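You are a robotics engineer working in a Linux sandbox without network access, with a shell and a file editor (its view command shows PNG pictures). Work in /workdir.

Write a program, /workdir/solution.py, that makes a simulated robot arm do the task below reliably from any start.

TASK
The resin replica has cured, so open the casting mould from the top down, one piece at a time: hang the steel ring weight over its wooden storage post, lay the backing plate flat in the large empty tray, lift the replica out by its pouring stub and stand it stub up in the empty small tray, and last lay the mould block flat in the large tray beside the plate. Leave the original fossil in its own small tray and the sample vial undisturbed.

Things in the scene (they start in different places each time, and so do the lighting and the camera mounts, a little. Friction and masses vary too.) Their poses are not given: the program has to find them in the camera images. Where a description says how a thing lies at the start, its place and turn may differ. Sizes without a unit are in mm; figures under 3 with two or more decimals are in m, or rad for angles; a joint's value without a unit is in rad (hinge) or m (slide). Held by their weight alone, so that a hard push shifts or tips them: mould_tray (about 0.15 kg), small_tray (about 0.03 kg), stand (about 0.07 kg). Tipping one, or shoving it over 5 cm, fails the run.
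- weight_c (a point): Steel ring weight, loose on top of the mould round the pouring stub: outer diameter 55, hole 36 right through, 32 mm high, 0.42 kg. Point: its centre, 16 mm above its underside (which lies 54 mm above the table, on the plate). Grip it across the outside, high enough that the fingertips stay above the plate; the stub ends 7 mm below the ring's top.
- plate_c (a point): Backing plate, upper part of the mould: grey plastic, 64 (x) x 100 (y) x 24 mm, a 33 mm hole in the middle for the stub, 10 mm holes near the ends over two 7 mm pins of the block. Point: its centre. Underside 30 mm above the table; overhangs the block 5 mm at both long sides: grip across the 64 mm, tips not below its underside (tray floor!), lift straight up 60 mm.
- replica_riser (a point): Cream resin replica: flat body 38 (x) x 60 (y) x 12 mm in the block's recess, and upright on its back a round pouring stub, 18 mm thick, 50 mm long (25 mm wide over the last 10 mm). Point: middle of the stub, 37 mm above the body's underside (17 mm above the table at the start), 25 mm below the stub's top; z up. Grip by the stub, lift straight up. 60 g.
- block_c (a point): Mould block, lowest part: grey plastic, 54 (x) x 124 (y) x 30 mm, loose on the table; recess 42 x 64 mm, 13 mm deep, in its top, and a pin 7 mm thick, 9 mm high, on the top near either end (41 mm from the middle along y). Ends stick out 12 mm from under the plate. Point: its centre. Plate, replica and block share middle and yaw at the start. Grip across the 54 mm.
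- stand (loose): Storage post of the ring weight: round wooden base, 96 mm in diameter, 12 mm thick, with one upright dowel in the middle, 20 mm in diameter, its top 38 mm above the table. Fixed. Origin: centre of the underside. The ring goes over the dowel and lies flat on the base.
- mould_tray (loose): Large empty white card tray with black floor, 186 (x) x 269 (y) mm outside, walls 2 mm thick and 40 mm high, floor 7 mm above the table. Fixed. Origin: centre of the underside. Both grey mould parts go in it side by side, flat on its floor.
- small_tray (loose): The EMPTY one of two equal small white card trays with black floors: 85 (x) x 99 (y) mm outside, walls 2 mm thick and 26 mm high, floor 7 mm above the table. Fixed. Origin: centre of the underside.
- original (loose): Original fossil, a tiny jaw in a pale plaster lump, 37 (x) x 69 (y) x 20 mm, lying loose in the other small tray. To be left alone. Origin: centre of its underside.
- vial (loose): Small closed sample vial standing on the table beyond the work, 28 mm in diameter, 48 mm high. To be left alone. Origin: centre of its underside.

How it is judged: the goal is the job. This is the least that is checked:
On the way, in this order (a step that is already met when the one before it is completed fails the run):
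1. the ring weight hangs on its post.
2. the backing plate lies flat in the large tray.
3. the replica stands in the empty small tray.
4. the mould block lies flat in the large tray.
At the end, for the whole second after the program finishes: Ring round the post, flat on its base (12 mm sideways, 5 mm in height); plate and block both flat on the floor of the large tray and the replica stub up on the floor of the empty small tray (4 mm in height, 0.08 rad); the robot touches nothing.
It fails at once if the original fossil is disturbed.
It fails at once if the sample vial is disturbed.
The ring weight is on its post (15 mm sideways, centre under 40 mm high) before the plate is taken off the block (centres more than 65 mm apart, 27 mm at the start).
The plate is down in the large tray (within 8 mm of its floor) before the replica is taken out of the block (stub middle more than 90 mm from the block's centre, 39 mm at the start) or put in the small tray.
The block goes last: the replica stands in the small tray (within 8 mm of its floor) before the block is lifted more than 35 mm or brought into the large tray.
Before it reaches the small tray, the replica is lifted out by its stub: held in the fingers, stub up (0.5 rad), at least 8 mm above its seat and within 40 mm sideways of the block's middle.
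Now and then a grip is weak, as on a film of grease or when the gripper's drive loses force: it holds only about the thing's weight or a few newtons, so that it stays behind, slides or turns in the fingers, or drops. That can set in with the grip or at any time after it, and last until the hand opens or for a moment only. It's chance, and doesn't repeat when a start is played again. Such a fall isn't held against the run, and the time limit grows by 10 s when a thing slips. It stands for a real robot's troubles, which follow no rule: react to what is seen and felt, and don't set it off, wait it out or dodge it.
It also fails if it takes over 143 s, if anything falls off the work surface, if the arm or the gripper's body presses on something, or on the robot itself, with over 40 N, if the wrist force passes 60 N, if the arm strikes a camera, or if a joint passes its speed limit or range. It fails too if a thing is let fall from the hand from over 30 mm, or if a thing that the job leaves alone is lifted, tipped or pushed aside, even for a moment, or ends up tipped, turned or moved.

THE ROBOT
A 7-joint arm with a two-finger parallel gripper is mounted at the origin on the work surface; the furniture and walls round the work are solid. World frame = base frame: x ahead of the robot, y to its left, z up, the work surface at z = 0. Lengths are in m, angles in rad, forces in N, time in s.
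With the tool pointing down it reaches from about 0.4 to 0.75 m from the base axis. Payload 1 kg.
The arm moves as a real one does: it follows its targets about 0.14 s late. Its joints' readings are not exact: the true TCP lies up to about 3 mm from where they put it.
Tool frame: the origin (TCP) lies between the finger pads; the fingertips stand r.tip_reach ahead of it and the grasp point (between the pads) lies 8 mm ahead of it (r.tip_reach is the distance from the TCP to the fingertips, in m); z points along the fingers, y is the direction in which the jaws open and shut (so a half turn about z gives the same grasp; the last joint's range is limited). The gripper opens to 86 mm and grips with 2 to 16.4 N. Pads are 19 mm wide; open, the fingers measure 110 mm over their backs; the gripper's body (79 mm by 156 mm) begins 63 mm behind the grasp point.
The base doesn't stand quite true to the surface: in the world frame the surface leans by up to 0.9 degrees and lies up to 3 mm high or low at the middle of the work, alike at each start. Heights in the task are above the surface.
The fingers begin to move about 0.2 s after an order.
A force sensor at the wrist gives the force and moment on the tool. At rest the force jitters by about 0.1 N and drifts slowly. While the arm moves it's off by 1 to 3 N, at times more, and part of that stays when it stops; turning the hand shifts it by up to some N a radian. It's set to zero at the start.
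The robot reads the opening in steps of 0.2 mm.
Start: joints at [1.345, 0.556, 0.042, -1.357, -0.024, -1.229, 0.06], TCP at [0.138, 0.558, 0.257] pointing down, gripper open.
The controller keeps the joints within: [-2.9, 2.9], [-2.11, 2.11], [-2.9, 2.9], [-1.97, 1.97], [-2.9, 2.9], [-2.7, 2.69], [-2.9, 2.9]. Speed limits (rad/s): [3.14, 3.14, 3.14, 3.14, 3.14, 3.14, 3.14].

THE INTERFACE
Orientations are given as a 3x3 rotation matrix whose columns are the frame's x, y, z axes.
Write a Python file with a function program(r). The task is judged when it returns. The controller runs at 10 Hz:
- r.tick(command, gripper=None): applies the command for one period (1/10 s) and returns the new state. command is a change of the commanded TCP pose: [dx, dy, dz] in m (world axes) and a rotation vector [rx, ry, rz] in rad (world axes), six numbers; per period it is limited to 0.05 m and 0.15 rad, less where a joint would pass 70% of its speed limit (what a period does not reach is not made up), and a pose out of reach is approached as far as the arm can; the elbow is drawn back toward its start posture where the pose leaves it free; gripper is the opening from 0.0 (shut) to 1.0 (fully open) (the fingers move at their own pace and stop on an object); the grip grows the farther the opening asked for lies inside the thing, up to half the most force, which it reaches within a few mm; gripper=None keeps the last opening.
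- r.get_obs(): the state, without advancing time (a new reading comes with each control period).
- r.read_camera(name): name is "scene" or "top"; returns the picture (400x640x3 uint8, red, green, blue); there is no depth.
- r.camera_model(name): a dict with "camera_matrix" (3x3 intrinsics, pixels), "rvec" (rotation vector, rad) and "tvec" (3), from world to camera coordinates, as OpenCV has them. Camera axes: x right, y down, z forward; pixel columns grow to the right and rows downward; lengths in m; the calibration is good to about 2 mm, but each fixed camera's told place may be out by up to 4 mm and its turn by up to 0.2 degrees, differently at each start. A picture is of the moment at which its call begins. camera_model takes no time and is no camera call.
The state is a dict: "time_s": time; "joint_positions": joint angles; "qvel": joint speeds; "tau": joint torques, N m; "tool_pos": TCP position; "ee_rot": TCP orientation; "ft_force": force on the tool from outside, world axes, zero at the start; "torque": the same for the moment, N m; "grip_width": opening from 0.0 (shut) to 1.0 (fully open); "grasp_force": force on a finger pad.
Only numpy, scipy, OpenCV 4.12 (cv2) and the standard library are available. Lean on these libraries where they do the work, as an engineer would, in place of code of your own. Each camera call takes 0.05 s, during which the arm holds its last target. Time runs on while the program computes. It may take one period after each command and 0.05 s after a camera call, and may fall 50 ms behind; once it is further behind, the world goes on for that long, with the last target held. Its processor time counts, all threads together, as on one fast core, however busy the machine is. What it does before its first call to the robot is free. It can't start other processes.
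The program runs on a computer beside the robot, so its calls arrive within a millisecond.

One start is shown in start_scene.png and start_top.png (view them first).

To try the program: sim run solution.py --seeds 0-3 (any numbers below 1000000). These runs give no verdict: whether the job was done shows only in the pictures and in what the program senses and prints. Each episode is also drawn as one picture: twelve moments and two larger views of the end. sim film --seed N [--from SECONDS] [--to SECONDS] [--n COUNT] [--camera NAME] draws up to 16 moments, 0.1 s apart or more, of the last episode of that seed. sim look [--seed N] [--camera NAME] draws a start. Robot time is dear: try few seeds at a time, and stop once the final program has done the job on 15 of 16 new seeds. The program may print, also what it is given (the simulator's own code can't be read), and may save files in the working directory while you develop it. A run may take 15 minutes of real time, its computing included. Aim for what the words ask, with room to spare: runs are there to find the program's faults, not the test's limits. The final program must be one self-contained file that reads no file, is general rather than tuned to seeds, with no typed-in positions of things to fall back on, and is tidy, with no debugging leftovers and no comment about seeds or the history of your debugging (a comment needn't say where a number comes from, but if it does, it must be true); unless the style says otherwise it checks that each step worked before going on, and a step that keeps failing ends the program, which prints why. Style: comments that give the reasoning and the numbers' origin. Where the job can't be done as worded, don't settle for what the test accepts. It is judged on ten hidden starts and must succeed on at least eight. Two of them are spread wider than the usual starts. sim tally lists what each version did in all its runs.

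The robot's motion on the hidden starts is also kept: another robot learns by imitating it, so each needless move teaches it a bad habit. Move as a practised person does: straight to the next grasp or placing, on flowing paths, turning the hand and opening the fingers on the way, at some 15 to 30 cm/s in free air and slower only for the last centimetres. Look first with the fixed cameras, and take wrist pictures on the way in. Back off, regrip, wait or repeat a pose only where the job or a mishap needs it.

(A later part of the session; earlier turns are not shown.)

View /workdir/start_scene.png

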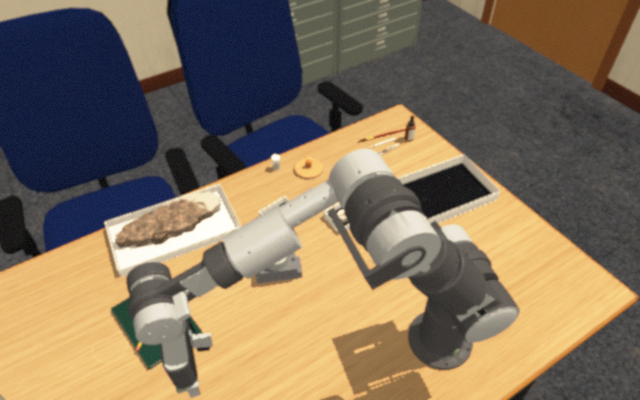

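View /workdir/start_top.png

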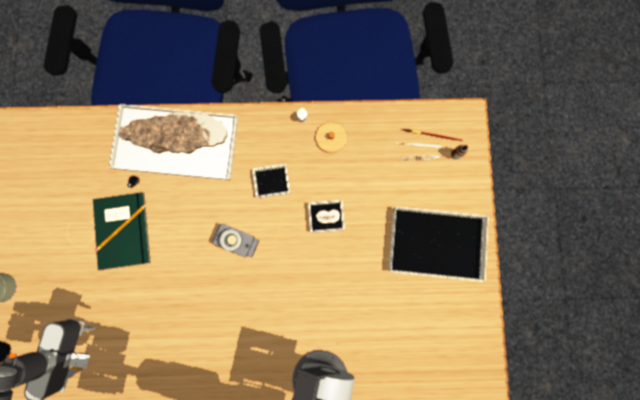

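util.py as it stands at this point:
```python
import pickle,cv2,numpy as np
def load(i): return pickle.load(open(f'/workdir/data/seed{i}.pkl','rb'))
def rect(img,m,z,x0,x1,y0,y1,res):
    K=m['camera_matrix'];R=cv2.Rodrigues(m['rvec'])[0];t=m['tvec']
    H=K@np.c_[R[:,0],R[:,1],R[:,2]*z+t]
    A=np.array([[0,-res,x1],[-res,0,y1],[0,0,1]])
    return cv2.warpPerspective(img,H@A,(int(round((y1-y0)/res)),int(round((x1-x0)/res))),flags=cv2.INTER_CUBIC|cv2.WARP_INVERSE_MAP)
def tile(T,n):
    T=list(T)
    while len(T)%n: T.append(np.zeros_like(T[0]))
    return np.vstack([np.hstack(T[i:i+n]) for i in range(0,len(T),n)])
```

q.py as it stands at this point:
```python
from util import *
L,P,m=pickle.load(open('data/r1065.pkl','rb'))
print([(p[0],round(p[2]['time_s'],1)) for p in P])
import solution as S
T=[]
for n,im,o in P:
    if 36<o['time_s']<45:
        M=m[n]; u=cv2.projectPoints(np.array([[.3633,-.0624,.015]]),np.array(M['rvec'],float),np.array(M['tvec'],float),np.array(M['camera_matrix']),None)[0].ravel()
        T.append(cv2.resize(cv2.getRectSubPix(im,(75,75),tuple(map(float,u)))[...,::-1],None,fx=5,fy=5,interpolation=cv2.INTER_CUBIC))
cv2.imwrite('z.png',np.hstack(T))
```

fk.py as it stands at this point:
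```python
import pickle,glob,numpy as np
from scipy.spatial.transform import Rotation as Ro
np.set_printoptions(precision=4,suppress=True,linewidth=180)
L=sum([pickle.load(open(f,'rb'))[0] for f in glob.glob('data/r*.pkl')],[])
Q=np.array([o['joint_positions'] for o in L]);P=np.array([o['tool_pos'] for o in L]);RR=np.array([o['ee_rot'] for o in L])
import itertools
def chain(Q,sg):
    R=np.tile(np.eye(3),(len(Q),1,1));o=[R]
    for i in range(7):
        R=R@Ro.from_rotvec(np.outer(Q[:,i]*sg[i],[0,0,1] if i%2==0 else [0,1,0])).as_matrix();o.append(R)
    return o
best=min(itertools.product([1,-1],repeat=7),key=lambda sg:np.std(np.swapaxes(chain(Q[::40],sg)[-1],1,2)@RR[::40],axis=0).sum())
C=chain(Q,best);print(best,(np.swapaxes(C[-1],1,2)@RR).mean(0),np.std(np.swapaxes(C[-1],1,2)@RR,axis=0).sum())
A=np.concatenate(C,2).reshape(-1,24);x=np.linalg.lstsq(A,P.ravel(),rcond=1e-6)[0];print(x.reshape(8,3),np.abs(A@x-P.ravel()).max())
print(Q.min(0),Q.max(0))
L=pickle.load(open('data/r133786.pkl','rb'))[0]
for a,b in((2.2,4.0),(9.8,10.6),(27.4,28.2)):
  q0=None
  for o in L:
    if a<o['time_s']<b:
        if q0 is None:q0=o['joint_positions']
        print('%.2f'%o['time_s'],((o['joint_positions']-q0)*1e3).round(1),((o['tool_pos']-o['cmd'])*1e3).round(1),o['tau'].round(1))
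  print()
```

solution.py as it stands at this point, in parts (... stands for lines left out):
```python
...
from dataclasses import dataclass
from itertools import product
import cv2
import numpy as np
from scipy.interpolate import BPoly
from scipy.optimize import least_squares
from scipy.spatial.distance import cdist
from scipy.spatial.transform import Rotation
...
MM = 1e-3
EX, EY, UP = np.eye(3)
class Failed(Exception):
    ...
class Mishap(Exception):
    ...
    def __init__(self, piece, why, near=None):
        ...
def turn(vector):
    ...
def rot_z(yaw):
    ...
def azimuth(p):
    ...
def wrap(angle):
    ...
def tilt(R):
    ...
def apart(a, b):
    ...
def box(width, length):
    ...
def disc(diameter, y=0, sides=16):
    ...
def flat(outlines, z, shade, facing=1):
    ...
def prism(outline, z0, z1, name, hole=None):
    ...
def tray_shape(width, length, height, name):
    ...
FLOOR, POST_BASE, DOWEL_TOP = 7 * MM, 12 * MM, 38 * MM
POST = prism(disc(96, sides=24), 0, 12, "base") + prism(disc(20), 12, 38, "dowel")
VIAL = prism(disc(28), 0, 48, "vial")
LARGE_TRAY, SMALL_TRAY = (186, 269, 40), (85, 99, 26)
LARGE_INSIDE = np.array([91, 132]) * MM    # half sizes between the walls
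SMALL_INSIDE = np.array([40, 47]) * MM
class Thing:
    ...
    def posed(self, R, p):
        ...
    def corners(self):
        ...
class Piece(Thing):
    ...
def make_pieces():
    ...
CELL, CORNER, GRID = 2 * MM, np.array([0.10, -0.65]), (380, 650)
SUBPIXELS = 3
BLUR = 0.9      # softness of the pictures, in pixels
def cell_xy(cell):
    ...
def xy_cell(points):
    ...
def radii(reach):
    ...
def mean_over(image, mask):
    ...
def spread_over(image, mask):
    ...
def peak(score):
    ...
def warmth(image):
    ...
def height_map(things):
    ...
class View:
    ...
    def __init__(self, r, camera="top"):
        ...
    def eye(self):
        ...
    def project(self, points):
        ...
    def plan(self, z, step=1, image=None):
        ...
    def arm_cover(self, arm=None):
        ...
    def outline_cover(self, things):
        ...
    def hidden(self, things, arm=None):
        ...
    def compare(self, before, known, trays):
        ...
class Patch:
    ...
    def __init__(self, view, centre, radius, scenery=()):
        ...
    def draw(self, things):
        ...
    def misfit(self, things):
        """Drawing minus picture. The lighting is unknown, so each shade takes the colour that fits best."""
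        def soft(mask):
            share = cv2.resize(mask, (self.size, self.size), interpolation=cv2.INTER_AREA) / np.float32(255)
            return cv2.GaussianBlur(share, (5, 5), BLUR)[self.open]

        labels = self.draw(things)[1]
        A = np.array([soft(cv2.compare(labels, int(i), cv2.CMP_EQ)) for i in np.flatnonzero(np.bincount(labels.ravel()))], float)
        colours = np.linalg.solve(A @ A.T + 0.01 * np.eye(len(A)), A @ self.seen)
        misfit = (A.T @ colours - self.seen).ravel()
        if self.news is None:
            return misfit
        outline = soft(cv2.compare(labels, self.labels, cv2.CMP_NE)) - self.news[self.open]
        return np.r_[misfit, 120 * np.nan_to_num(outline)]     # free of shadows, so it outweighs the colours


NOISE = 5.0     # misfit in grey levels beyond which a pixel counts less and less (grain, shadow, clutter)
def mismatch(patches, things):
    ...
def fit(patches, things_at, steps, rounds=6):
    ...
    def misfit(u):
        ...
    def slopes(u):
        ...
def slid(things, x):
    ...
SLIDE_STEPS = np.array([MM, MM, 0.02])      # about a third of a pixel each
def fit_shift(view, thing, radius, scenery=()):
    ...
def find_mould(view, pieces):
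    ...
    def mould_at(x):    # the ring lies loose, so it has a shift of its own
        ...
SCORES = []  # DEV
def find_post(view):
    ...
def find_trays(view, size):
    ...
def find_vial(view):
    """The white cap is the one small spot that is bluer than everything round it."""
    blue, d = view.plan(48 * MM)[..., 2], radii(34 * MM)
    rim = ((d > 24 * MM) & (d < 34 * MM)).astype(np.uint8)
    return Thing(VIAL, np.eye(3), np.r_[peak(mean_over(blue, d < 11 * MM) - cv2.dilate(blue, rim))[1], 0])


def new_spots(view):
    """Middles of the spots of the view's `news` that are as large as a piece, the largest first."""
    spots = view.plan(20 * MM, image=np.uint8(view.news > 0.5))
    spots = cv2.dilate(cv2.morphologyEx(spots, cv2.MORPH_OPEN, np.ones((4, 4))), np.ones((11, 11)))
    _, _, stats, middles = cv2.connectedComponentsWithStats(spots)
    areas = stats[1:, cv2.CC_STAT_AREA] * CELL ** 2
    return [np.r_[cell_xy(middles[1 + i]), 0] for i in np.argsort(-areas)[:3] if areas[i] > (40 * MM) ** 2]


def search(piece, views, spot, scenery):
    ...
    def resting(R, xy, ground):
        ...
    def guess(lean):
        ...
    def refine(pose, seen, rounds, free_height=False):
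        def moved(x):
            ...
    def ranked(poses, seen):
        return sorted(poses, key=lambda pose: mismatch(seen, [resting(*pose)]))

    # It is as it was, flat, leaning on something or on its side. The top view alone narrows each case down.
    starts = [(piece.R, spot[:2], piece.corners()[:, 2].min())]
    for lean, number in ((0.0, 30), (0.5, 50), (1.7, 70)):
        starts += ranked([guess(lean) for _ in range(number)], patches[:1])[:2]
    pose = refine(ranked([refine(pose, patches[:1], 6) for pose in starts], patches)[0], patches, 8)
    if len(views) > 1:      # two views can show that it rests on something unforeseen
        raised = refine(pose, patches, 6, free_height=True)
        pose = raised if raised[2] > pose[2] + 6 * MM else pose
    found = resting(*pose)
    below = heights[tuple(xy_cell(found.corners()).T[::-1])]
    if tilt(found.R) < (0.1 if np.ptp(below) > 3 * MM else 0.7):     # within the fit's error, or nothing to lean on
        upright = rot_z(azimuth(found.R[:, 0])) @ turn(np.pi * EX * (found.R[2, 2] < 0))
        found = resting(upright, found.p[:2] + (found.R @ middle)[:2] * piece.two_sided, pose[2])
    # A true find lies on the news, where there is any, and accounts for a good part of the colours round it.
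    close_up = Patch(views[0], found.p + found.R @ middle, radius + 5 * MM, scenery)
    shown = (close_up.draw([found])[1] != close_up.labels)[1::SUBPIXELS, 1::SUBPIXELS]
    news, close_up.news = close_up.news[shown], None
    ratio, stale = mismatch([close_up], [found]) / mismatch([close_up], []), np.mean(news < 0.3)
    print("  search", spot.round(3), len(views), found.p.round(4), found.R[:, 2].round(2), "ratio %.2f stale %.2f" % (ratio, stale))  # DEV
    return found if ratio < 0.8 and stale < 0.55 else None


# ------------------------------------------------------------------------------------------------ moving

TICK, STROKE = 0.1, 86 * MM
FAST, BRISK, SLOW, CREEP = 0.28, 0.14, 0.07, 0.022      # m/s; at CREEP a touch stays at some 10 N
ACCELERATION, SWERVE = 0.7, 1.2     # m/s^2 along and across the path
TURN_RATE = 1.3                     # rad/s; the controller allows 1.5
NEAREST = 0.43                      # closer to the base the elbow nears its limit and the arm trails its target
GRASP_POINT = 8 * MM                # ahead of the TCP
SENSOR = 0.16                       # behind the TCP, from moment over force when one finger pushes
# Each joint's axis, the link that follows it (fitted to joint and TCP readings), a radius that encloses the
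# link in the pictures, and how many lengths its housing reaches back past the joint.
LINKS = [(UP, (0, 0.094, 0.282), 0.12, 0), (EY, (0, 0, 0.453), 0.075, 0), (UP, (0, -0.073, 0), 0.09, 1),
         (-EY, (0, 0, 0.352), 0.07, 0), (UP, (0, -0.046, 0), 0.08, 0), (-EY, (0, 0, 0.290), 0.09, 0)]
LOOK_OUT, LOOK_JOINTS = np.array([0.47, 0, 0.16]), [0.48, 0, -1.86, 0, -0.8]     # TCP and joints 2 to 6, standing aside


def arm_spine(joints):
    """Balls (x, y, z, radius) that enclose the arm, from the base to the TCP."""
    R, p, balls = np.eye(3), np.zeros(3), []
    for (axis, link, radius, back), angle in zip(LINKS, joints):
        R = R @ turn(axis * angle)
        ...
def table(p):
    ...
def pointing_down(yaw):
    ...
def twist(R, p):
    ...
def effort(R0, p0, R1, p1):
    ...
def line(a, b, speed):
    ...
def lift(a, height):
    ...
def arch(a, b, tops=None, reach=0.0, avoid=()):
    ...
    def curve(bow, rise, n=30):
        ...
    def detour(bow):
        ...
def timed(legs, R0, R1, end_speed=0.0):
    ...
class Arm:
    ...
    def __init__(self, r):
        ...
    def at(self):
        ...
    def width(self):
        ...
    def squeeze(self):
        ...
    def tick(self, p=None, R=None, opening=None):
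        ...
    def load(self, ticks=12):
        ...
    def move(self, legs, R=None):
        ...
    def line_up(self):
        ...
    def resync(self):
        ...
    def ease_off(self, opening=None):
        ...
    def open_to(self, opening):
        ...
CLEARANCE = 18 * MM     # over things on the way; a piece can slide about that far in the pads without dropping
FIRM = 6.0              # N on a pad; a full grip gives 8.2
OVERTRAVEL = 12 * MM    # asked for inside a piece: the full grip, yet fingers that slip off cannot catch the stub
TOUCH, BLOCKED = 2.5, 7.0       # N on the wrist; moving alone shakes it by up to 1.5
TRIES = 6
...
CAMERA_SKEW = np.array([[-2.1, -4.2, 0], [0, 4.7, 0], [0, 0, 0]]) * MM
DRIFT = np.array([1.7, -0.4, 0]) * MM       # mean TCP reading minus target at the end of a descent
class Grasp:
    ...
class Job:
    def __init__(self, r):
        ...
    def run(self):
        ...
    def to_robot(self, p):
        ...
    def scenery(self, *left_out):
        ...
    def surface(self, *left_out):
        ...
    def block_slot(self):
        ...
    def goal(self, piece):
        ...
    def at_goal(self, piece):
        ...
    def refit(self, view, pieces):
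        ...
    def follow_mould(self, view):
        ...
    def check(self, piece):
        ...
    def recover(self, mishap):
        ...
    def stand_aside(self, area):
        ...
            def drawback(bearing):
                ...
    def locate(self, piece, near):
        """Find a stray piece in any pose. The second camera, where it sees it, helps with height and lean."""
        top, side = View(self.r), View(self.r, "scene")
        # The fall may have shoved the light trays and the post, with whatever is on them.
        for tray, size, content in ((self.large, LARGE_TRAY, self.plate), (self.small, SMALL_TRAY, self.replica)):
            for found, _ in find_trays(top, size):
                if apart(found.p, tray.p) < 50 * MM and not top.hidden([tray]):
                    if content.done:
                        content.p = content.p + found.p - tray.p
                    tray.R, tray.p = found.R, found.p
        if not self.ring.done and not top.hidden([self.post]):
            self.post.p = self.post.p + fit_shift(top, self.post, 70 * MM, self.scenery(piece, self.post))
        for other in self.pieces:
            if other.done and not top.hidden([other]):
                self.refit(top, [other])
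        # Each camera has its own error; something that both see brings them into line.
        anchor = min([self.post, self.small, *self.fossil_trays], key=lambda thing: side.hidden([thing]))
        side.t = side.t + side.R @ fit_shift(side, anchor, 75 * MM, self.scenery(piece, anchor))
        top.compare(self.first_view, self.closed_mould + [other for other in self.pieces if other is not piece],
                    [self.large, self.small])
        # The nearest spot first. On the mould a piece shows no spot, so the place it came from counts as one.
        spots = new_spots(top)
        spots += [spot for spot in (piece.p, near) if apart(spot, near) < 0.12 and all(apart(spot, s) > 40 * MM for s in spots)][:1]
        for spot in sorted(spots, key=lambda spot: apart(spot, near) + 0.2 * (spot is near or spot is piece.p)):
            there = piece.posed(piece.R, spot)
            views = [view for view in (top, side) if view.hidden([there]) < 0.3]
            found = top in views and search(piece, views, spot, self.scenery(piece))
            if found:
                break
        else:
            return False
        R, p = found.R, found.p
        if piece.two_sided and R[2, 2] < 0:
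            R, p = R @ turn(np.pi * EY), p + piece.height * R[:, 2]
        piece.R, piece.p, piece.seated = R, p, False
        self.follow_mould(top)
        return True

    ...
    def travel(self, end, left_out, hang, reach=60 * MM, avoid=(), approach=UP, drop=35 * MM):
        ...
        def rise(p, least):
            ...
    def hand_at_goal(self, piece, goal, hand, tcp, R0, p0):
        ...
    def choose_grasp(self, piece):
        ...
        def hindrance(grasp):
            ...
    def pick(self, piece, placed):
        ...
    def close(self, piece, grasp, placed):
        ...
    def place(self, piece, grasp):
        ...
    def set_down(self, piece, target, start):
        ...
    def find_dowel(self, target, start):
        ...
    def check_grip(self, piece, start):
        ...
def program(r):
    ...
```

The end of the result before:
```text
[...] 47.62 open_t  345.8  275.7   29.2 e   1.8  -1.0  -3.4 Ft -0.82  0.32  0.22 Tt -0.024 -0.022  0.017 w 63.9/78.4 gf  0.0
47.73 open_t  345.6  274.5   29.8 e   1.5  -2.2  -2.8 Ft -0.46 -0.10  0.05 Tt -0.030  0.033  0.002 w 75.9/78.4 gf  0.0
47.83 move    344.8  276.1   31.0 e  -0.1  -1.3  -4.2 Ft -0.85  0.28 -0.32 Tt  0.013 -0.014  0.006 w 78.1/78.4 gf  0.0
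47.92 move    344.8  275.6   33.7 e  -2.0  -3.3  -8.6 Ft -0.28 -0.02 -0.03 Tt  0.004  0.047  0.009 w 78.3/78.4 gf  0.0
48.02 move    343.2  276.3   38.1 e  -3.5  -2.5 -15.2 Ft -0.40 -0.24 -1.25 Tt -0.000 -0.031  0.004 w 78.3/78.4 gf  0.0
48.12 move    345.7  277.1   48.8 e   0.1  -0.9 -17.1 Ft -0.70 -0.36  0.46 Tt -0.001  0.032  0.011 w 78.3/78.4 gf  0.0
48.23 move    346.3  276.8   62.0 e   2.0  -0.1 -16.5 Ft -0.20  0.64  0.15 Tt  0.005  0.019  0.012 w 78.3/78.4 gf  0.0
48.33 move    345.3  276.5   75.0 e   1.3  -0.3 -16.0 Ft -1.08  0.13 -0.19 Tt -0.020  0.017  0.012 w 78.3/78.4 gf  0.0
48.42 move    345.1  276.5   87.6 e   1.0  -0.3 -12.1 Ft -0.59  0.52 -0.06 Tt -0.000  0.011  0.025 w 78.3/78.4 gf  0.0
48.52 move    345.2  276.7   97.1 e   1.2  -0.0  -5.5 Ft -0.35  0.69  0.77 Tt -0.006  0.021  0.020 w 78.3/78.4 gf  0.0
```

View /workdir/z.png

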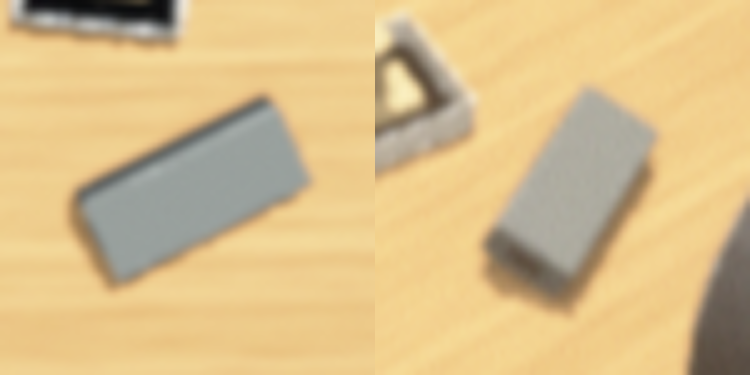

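```bash
cd /workdir && cat > q.py <<'E'
from util import *
import solution as S, sys, glob, os, io, contextlib
class F:
    tip_reach=.019
    def __init__(s,m): s.m=m; s.cur={}
    def camera_model(s,n): return s.m[n]
    def read_camera(s,n): return s.cur[n][1]
    def get_obs(s): return s.cur['top'][2]
def test(j,v,b):
    P=S.Patch(v,b.p+.015*S.UP,.075,j.scenery(b))
    over=b.posed(b.R@S.turn(np.pi*S.EY),b.p+b.height*b.R[:,2])
    a,c,e=S.mismatch([P],[b]),S.mismatch([P],[over]),S.mismatch([P],[])
    P=S.Patch(v,b.p+.03*S.UP,.03,j.scenery(b))
    a2,c2=S.mismatch([P],[b]),S.mismatch([P],[over])
    return '%.0f %.0f %.2f | %.0f %.0f %.2f'%(a,c,a/c,a2,c2,a2/c2)
for fn in sorted(glob.glob('data/r*.pkl'),key=os.path.getmtime)[::-1][:40]:
    try:
        L,P,m=pickle.load(open(fn,'rb')); f=F(m); f.cur['top']=P[0]; j=S.Job(f)
        tr=[o['time_s'] for o in L if o['grasp_force']>6 and o['grip_width']*86<30]
        if not tr: continue
        p=[p for p in P if p[0]=='top' and p[2]['time_s']>tr[-1]][0]; f.cur['top']=p; v=S.View(f)
        for q in j.pieces[:3]: t,pp=j.goal(q); q.R,q.p,q.done,q.seated=t[0],pp,True,False
        if v.hidden([j.block]): continue
        with contextlib.redirect_stdout(io.StringIO()): j.refit(v,[j.block])
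        print(fn,test(j,v,j.block))
        pairs=[(a,b) for a,b in zip(P,P[1:]) if a[0]=='top' and b[0]=='scene' and b[2]['time_s']-a[2]['time_s']<.12 and a[2]['time_s']>tr[-1]+3]
        for a,b in pairs[:1]:
            f.cur={'top':a,'scene':b}
            with contextlib.redirect_stdout(io.StringIO()): ok=j.locate(j.block,[o for o in L if o["time_s"]<a[2]["time_s"] and o["grasp_force"]>1][-1]["tool_pos"])
            if ok: print('   dropped',j.block.p.round(3),j.block.R[:,2].round(2),test(j,S.View(f),j.block),'  scene',test(j,S.View(f,'scene'),j.block))
    except Exception as e: print(fn,repr(e)[:80])
E
OPENBLAS_NUM_THREADS=1 python3 q.py
```

```text
data/r64933.pkl 7590 10257 0.74 | 825 3038 0.27
   dropped [ 0.534 -0.123  0.006] [-0.14 -0.09  0.99] 8112 8863 0.92 | 752 1634 0.46   scene 20790 20855 1.00 | 1741 1239 1.41
data/r1065.pkl 8178 10432 0.78 | 974 4630 0.21
   dropped [ 0.364 -0.063  0.   ] [0. 0. 1.] 14458 14628 0.99 | 1758 1742 1.01   scene 12468 12831 0.97 | 1615 1219 1.33
data/r6.pkl 15880 16886 0.94 | 3834 5462 0.70
   dropped [ 0.437 -0.031  0.077] [ 0.84 -0.   -0.54] 13431 13412 1.00 | 169 171 0.99   scene 55533 55457 1.00 | 13756 11613 1.18
data/r208948.pkl 15880 16886 0.94 | 3834 5462 0.70
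   dropped [ 0.437 -0.031  0.077] [ 0.84 -0.   -0.54] 13431 13412 1.00 | 169 171 0.99   scene 55533 55457 1.00 | 13756 11613 1.18
data/r5.pkl 10132 10286 0.99 | 1519 3631 0.42
   dropped [ 0.487 -0.13   0.   ] [0. 0. 1.] 10102 10271 0.98 | 1519 3631 0.42   scene 12341 14011 0.88 | 1880 4113 0.46
data/r179164.pkl 10132 10286 0.99 | 1519 3631 0.42
   dropped [ 0.487 -0.13   0.   ] [0. 0. 1.] 10102 10271 0.98 | 1519 3631 0.42   scene 12341 14011 0.88 | 1880 4113 0.46
data/r21972.pkl 16659 18217 0.91 | 1577 4164 0.38
data/r11316.pkl 7529 11497 0.65 | 909 5440 0.17
data/r157333.pkl 8119 9377 0.87 | 960 2541 0.38
data/r2.pkl 10484 11576 0.91 | 1171 2543 0.46
   dropped [0.383 0.267 0.016] [0.03 0.22 0.97] 62683 65084 0.96 | 20343 23654 0.86   scene 36459 37476 0.97 | 11329 12268 0.92
data/r105379.pkl 10484 11576 0.91 | 1171 2543 0.46
   dropped [0.383 0.267 0.016] [0.03 0.22 0.97] 62683 65084 0.96 | 20343 23654 0.86   scene 36459 37476 0.97 | 11329 12268 0.92
data/r122458.pkl 10377 11871 0.87 | 1761 3614 0.49
data/r158354.pkl 3712 5155 0.72 | 370 1125 0.33
data/r121310.pkl 7320 9380 0.78 | 899 2207 0.41
data/r77764.pkl IndexError('list index out of range')
data/r207897.pkl IndexError('list index out of range')
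```

```bash
cd /workdir && python3 - <<'E'
exec(open('ed.py').read())
rep('''        R, p = found.R, found.p
        if piece.two_sided and R[2, 2] < 0:
            R, p = R @ turn(np.pi * EY), p + piece.height * R[:, 2]
        piece.R, piece.p, piece.seated = R, p, False
''','''        over = piece.posed(found.R @ turn(np.pi * EY), found.p + piece.height * found.R[:, 2])
        if piece.two_sided and found.R[2, 2] < 0:
            found = over
        elif piece is self.block and found.R[2, 2] > 0:
            # Upside down the block has the same outline, so its recess must show: that about halves the misfit.
            middle = Patch(top, over.p, 30 * MM)
            middle.news = None
            found = found if mismatch([middle], [found]) < 0.8 * mismatch([middle], [over]) else over
        piece.R, piece.p, piece.seated = found.R, found.p, False
''')
save()
E
OPENBLAS_NUM_THREADS=1 python3 replay.py 1065,plate,block 64933,plate,block 6,ring,plate,replica,replica,block 8,ring,plate,replica,-,block 2>&1 | grep -v refit
```

```text
  search [0.354 0.378 0.   ] 2 [0.351 0.374 0.007] [0. 0. 1.] ratio 0.09 stale 0.03
1065 plate True goal True 2.4s
  grasp cost 6.5 hindrance 0 tilt 0.00 width 17
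  search [ 0.365 -0.064  0.   ] 1 [ 0.364 -0.063  0.   ] [0. 0. 1.] ratio 0.16 stale 0.01
1065 block True goal False 2.7s
   Failed('the block has fallen over too far to be turned back')
  search [ 0.516 -0.106  0.   ] 2 [ 0.516 -0.107  0.004] [-0.09 -0.04  0.99] ratio 0.11 stale 0.01
64933 plate True goal False 2.8s
  grasp cost 1.5 hindrance 0 tilt 0.10 width 64
  search [ 0.535 -0.125  0.   ] 2 [ 0.534 -0.123  0.005] [-0.13 -0.1   0.99] ratio 0.12 stale 0.02
64933 block True goal False 3.4s
  grasp cost 1.3 hindrance 0 tilt 0.17 width 54
  search [0.432 0.042 0.   ] 2 [0.429 0.04  0.   ] [0. 0. 1.] ratio 0.37 stale 0.01
6 ring True goal False 2.0s
  grasp cost 0.8 hindrance 0 tilt 0.00 width 55
  search [0.434 0.238 0.   ] 2 [0.427 0.233 0.007] [0. 0. 1.] ratio 0.04 stale 0.01
6 plate True goal False 2.3s
  grasp cost 0.9 hindrance 0 tilt 0.00 width 64
  search [ 0.477 -0.046  0.   ] 2 [ 0.465 -0.03   0.007] [0. 0. 1.] ratio 0.21 stale 0.00
6 replica True goal True 2.9s
  grasp cost 0.4 hindrance 0 tilt 0.00 width 18
  search [ 0.468 -0.037  0.   ] 2 [ 0.465 -0.031  0.007] [0. 0. 1.] ratio 0.33 stale 0.00
6 replica True goal True 1.8s
  grasp cost 1.0 hindrance 0 tilt 0.00 width 18
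  search [0.438 0.238 0.   ] 2 [0.414 0.241 0.019] [ 0.18 -0.01  0.98] ratio 0.43 stale 0.03
6 block True goal False 2.9s
   Failed('the block has fallen over too far to be turned back')
  search [ 0.716 -0.118  0.   ] 2 [ 0.708 -0.118  0.012] [0. 0. 1.] ratio 0.27 stale 0.00
8 ring True goal True 1.1s
  grasp cost 0.4 hindrance 0 tilt 0.00 width 55
  search [ 0.458 -0.257  0.   ] 1 [ 0.454 -0.263  0.007] [0. 0. 1.] ratio 0.05 stale 0.03
8 plate True goal True 1.4s
  grasp cost 6.3 hindrance 0 tilt 0.00 width 17
  search [0.571 0.202 0.   ] 2 [0.576 0.177 0.034] [-0.46  0.87 -0.15] ratio 0.68 stale 0.25
8 replica True goal False 1.7s
  grasp cost 7.6 hindrance 0 tilt 0.93 width 18
  search [0.503 0.024 0.   ] 2 [0.475 0.022 0.   ] [0. 0. 1.] ratio 0.50 stale 0.04
8 block True goal False 4.0s
   Failed('the block has fallen over too far to be turned back')
```

View /workdir/z.png

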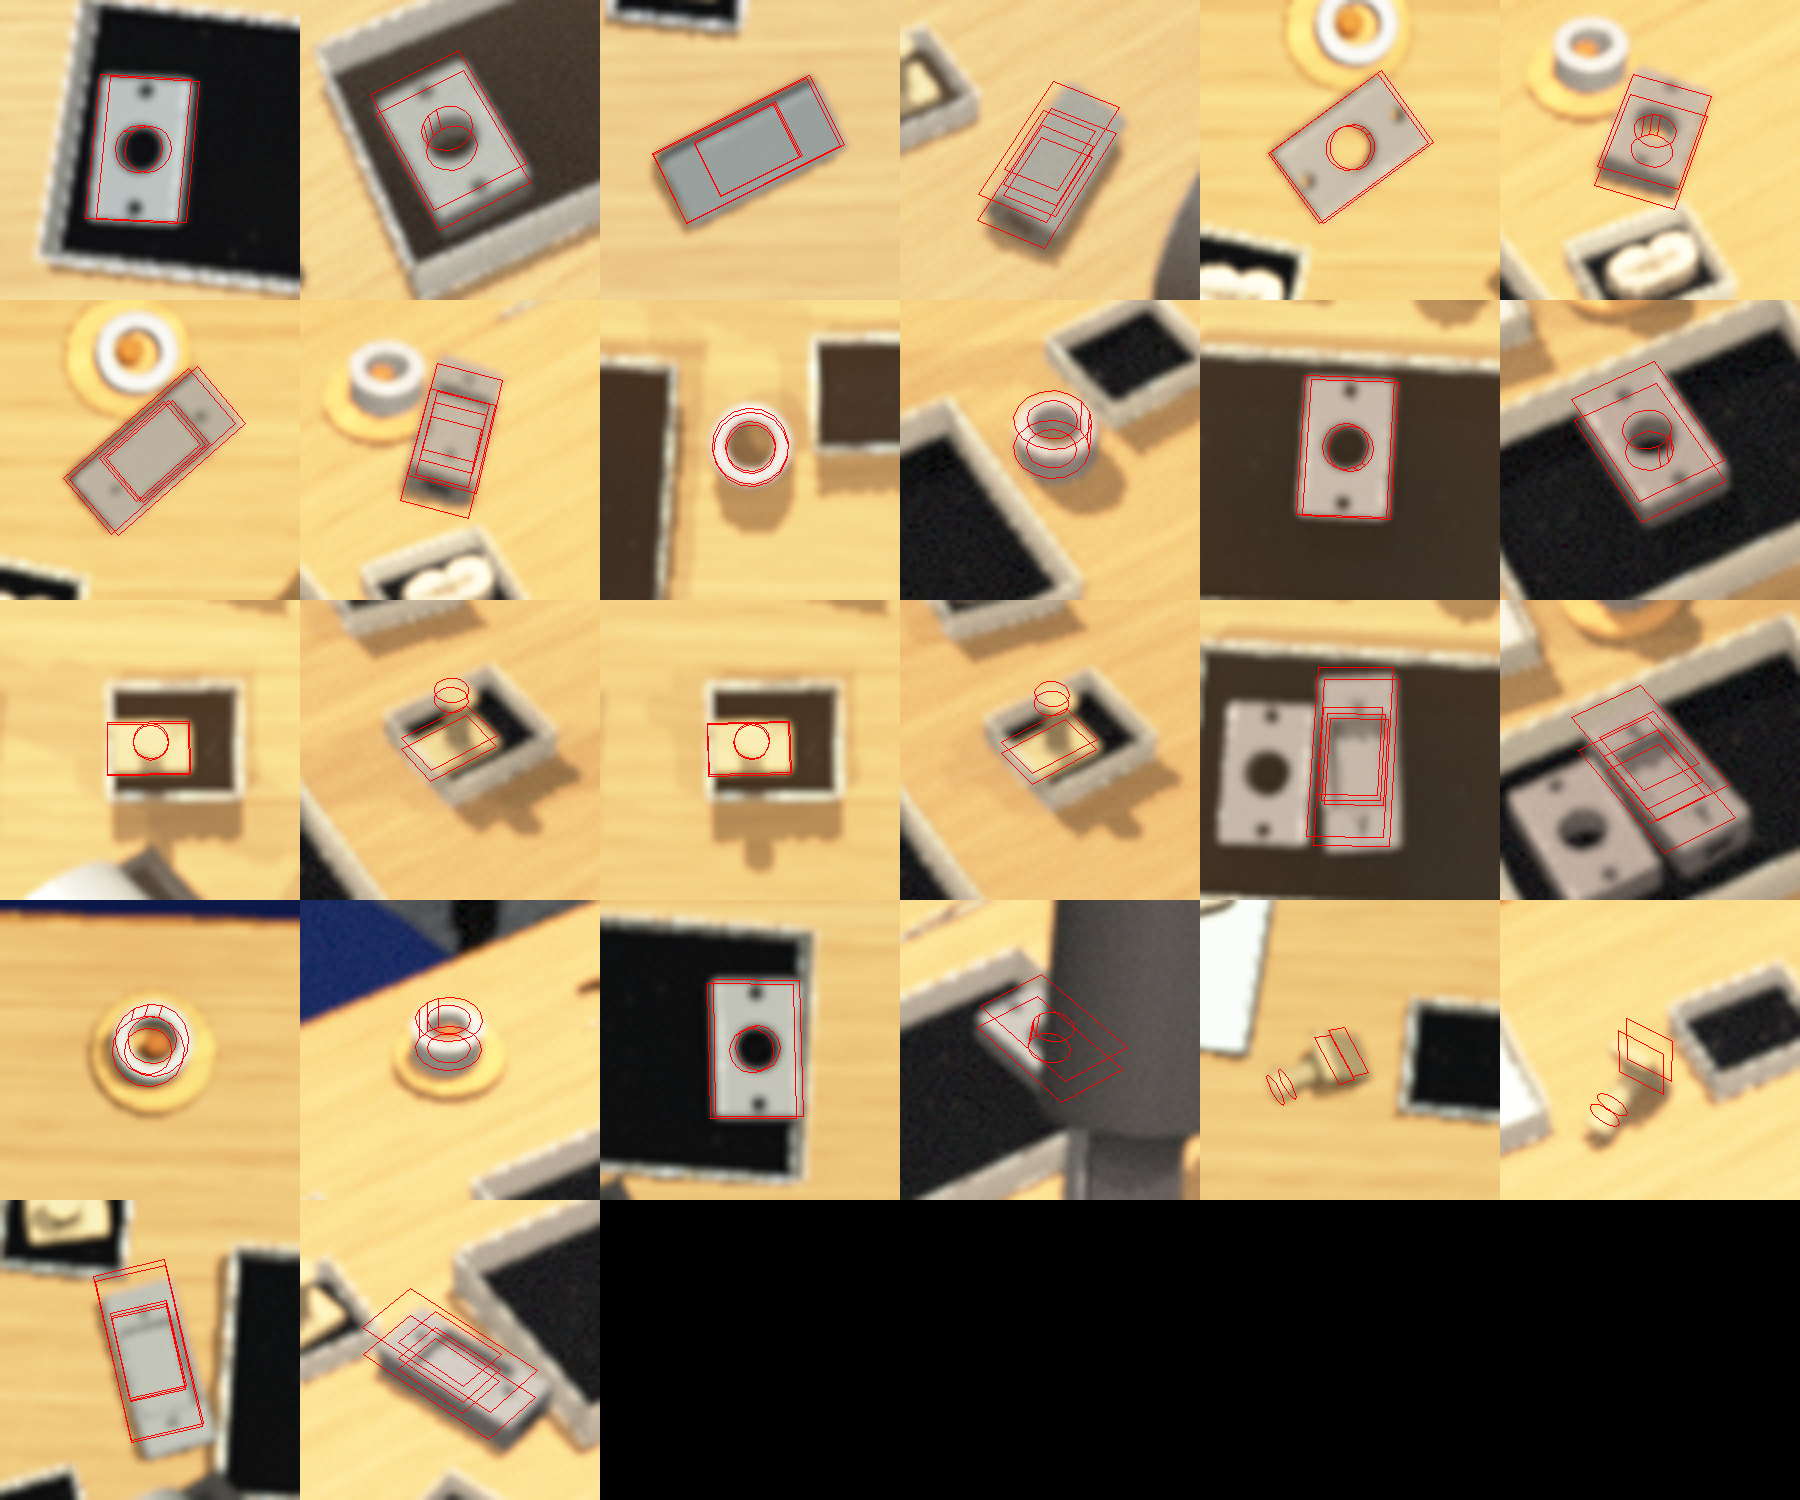

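```bash
cd /workdir && python3 - <<'E'
s=open('q.py').read()
i=s.index('def test');j=s.index('for fn in')
s=s[:i]+'''def test(j,v,b):
    if b.R[2,2]<0: b=b.posed(b.R@S.turn(np.pi*S.EY),b.p+b.height*b.R[:,2])
    face=S.Thing(S.flat([S.box(36,90)],30,""),b.R,b.p)
    g=v.image.mean(axis=2)[v.outline_cover([face])>0]
    return 'std %.1f rel %.3f rng %.3f'%(g.std(),g.std()/g.mean(),np.ptp(np.percentile(g,[3,97]))/g.mean())
'''+s[j:]
s=s.replace('[::-1][:40]','[::-1][:60]').replace('for a,b in pairs[:1]','for a,b in pairs[-1:]')
open('q2.py','w').write(s)
E
OPENBLAS_NUM_THREADS=1 python3 q2.py
```

```text
data/r64933.pkl std 16.1 rel 0.096 rng 0.371
   dropped [ 0.534 -0.123  0.006] [-0.14 -0.09  0.99] std 10.9 rel 0.065 rng 0.223   scene std 16.7 rel 0.097 rng 0.341
data/r1065.pkl std 20.2 rel 0.109 rng 0.365
   dropped [ 0.364 -0.063  0.03 ] [ 0.  0. -1.] std 2.3 rel 0.015 rng 0.055   scene std 3.8 rel 0.022 rng 0.089
data/r6.pkl std 25.4 rel 0.165 rng 0.548
   dropped [0.417 0.241 0.044] [-0.24 -0.01 -0.97] std 23.7 rel 0.148 rng 0.450   scene std 27.8 rel 0.192 rng 0.551
data/r208948.pkl std 25.4 rel 0.165 rng 0.548
   dropped [0.417 0.241 0.044] [-0.24 -0.01 -0.97] std 23.7 rel 0.148 rng 0.450   scene std 27.8 rel 0.192 rng 0.551
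data/r5.pkl std 14.9 rel 0.081 rng 0.275
   dropped [ 0.487 -0.13   0.   ] [0. 0. 1.] std 14.7 rel 0.082 rng 0.279   scene std 26.5 rel 0.157 rng 0.543
data/r179164.pkl std 14.9 rel 0.081 rng 0.275
   dropped [ 0.487 -0.13   0.   ] [0. 0. 1.] std 14.7 rel 0.082 rng 0.279   scene std 26.5 rel 0.157 rng 0.543
data/r21972.pkl std 16.8 rel 0.121 rng 0.392
data/r11316.pkl std 21.4 rel 0.106 rng 0.393
data/r157333.pkl std 16.1 rel 0.100 rng 0.364
data/r2.pkl std 17.2 rel 0.081 rng 0.316
   dropped [0.358 0.378 0.049] [-0.11  0.58 -0.8 ] std 1.2 rel 0.006 rng 0.019   scene std 1.2 rel 0.006 rng 0.020
data/r105379.pkl std 17.2 rel 0.081 rng 0.316
   dropped [0.358 0.378 0.049] [-0.11  0.58 -0.8 ] std 1.2 rel 0.006 rng 0.019   scene std 1.2 rel 0.006 rng 0.020
data/r122458.pkl std 15.6 rel 0.087 rng 0.301
data/r158354.pkl std 15.6 rel 0.096 rng 0.352
data/r121310.pkl std 17.9 rel 0.098 rng 0.388
data/r77764.pkl IndexError('list index out of range')
data/r207897.pkl IndexError('list index out of range')
```

```bash
cd /workdir && python3 - <<'E'
exec(open('ed.py').read())
between('''        over = piece.posed(found.R @ turn(np.pi * EY)''','''        piece.R, piece.p, piece.seated = found.R''','''        misread = piece is self.block and found.R[2, 2] > 0.7 and not shows_recess(top, found)
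        if misread or (piece.two_sided and found.R[2, 2] < 0):
            found = piece.posed(found.R @ turn(np.pi * EY), found.p + piece.height * found.R[:, 2])
''')
rep('''def new_spots(view):''','''def shows_recess(view, block):
    """Upside down the block has the same outline. Its underside varies by 2% in brightness, its top by 6% or more."""
    grey = view.image.mean(axis=2)[view.outline_cover([Thing(flat([box(36, 90)], 30, ""), block.R, block.p)]) > 0]
    return grey.std() > 0.035 * grey.mean()


def new_spots(view):''')
save()
E
OPENBLAS_NUM_THREADS=1 python3 replay.py 1065,-,block 64933,-,block 6,-,-,-,-,block 8,-,-,-,-,block 2>&1 | grep -v refit
cp solution.py sol_dev.py; sed -i '/# DEV$/d' solution.py; grep -n DEV solution.py; awk 'length>120{print FILENAME": "FNR": "length}' solution.py; python3 -m pyflakes solution.py 2>&1 | head; wc -l solution.py
```

```text
  search [ 0.365 -0.064  0.   ] 1 [ 0.364 -0.063  0.   ] [0. 0. 1.] ratio 0.16 stale 0.01
1065 block True goal False 2.2s
   Failed('the block has fallen over too far to be turned back')
  search [ 0.535 -0.125  0.   ] 2 [ 0.534 -0.123  0.006] [-0.14 -0.09  0.99] ratio 0.12 stale 0.02
64933 block True goal False 2.7s
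  grasp cost 1.3 hindrance 0 tilt 0.16 width 54
  search [0.438 0.238 0.   ] 2 [0.412 0.238 0.006] [-0.04 -0.1   0.99] ratio 0.36 stale 0.00
6 block True goal True 2.7s
  grasp cost 6.1 hindrance 0 tilt 0.11 width 6
  search [0.503 0.024 0.   ] 2 [0.481 0.022 0.   ] [0. 0. 1.] ratio 0.50 stale 0.06
8 block True goal False 3.9s
  grasp cost 1.5 hindrance 1 tilt 0.00 width 54
solution.py: 316: 129
solution.py: 635: 122
solution.py: 863: 132
1086 solution.py
```

```bash
cd /workdir && python3 - <<'E'
exec(open('ed.py').read())
rep('''        A = np.array([soft(cv2.compare(labels, int(i), cv2.CMP_EQ)) for i in np.flatnonzero(np.bincount(labels.ravel()))], float)
''','''        shades = np.flatnonzero(np.bincount(labels.ravel())).tolist()
        A = np.array([soft(cv2.compare(labels, shade, cv2.CMP_EQ)) for shade in shades], float)
''')
rep('''LOOK_OUT, LOOK_JOINTS = np.array([0.47, 0, 0.16]), [0.48, 0, -1.86, 0, -0.8]     # TCP and joints 2 to 6, standing aside
''','''LOOK_OUT, LOOK_JOINTS = np.array([0.47, 0, 0.16]), [0.48, 0, -1.86, 0, -0.8]    # TCP and joints 2 to 6, standing aside
''') if False else None
rep('''        spots += [spot for spot in (piece.p, near) if apart(spot, near) < 0.12 and all(apart(spot, s) > 40 * MM for s in spots)][:1]
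''','''        spots += [spot for spot in (piece.p, near)
                  if apart(spot, near) < 0.12 and all(apart(spot, other) > 40 * MM for other in spots)][:1]
''')
save()
E
awk 'length>120{print FNR": "$0}' solution.py
python3 - <<'E'
import ast,re,collections
src=open('/workdir/solution.py').read(); t=ast.parse(src)
names=collections.Counter(re.findall(r'[A-Za-z_]\w*',re.sub(r'#.*','',src)))
for n in ast.walk(t):
    if isinstance(n,(ast.FunctionDef,ast.ClassDef)) and names[n.name]<2: print('unused',n.name)
    if isinstance(n,ast.Name) and isinstance(n.ctx,ast.Store) and names[n.id]<2: print('unused',n.id)
    if isinstance(n,ast.FunctionDef):
        st={x.id for x in ast.walk(n) if isinstance(x,ast.Name) and isinstance(x.ctx,ast.Store)}|{a.arg for a in n.args.args}
        ld={x.id for x in ast.walk(n) if isinstance(x,ast.Name) and isinstance(x.ctx,ast.Load)}
        if st-ld-{'_','self'}: print(n.name,st-ld-{'_','self'})
E
```

```text
636:         self.state = self.r.tick(np.r_[p - self.p, Rotation.from_matrix(R @ self.R.T).as_rotvec()], self.opening / STROKE)
unused program
```

```bash
cd /workdir && python3 - <<'E'
exec(open('ed.py').read())
rep('''        self.state = self.r.tick(np.r_[p - self.p, Rotation.from_matrix(R @ self.R.T).as_rotvec()], self.opening / STROKE)
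''','''        command = np.r_[p - self.p, Rotation.from_matrix(R @ self.R.T).as_rotvec()]
        self.state = self.r.tick(command, self.opening / STROKE)
''')
rep('''    """Upside down the block has the same outline. Its underside varies by 2% in brightness, its top by 6% or more."""
''','''    """Upside down the block has the same outline, but a plain face: in the pictures the brightness of its
    underside varies by under 2%, that of its top by over 6%."""
''')
save()
E
cat > q3.py <<'E'
from util import *
import sol_dev as S, glob, pickle
print(open('off3.py').read()[:900])
E
cat off3.py | head -30
```

```text
from off import *
import sys
rng=np.random.default_rng(int(sys.argv[1]));bad=0;n=0;fill=[];E=[]
def key(j): return np.r_[j.ring.p[:2],j.block.p[:2],j.post.p[:2],j.large.p[:2],j.small.p[:2],j.vial.p[:2]]*1e3
def yaws(j): return np.array([S.azimuth(t.R[:,0]) for t in(j.block,j.large,j.small)])
base=[]
for i in range(int(sys.argv[1]),72,4):
    d=load(i); j=S.Job(F(d)); base.append(S.SCORES[-1]); fill.append([f for _,f in S.find_trays(j.first_view,S.SMALL_TRAY)])
    for k in range(3):
        im=(d['top'][0]/255.)**2.2*rng.uniform(.55,1.35)*rng.uniform(.9,1.1,3)
        t=[j.small,j.large,j.post,j.block][rng.integers(4)]; c=j.first_view.project(t.p)+rng.normal(0,25,2)
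        yy,xx=np.mgrid[:400,:640]; im+=rng.uniform(0,.2)*np.exp(-((xx-c[0])**2+(yy-c[1])**2)/2/rng.uniform(25,90)**2)[...,None]*[1,.6,.3]
        e=dict(d,top=[(np.clip(im,0,1)**(1/2.2)*255).astype('u1')]); n+=1
        try:
            j2=S.Job(F(e)); df=np.abs(key(j2)-key(j)); dy=np.abs(S.wrap(2*(yaws(j2)-yaws(j)))/2); E.append(df)
            if df.max()>4 or dy.max()>.1: bad+=1; print(i,df.round(0),dy.round(2)); cv2.imwrite(f'bad{i}.png',e['top'][0][...,::-1])
        except S.Failed as x: bad+=1; print(i,x); cv2.imwrite(f'bad{i}.png',e['top'][0][...,::-1])
base=np.array(base);print('bad',bad,n,'post best min %.0f, second max %.0f, ratio min %.1f'%(base[:,1].min(),base[:,0].max(),(base[:,1]/base[:,0]).min()),'fill',np.max(fill,0)[0],np.min(fill,0)[1], 'stress min',np.min(S.SCORES,0)[1])
```

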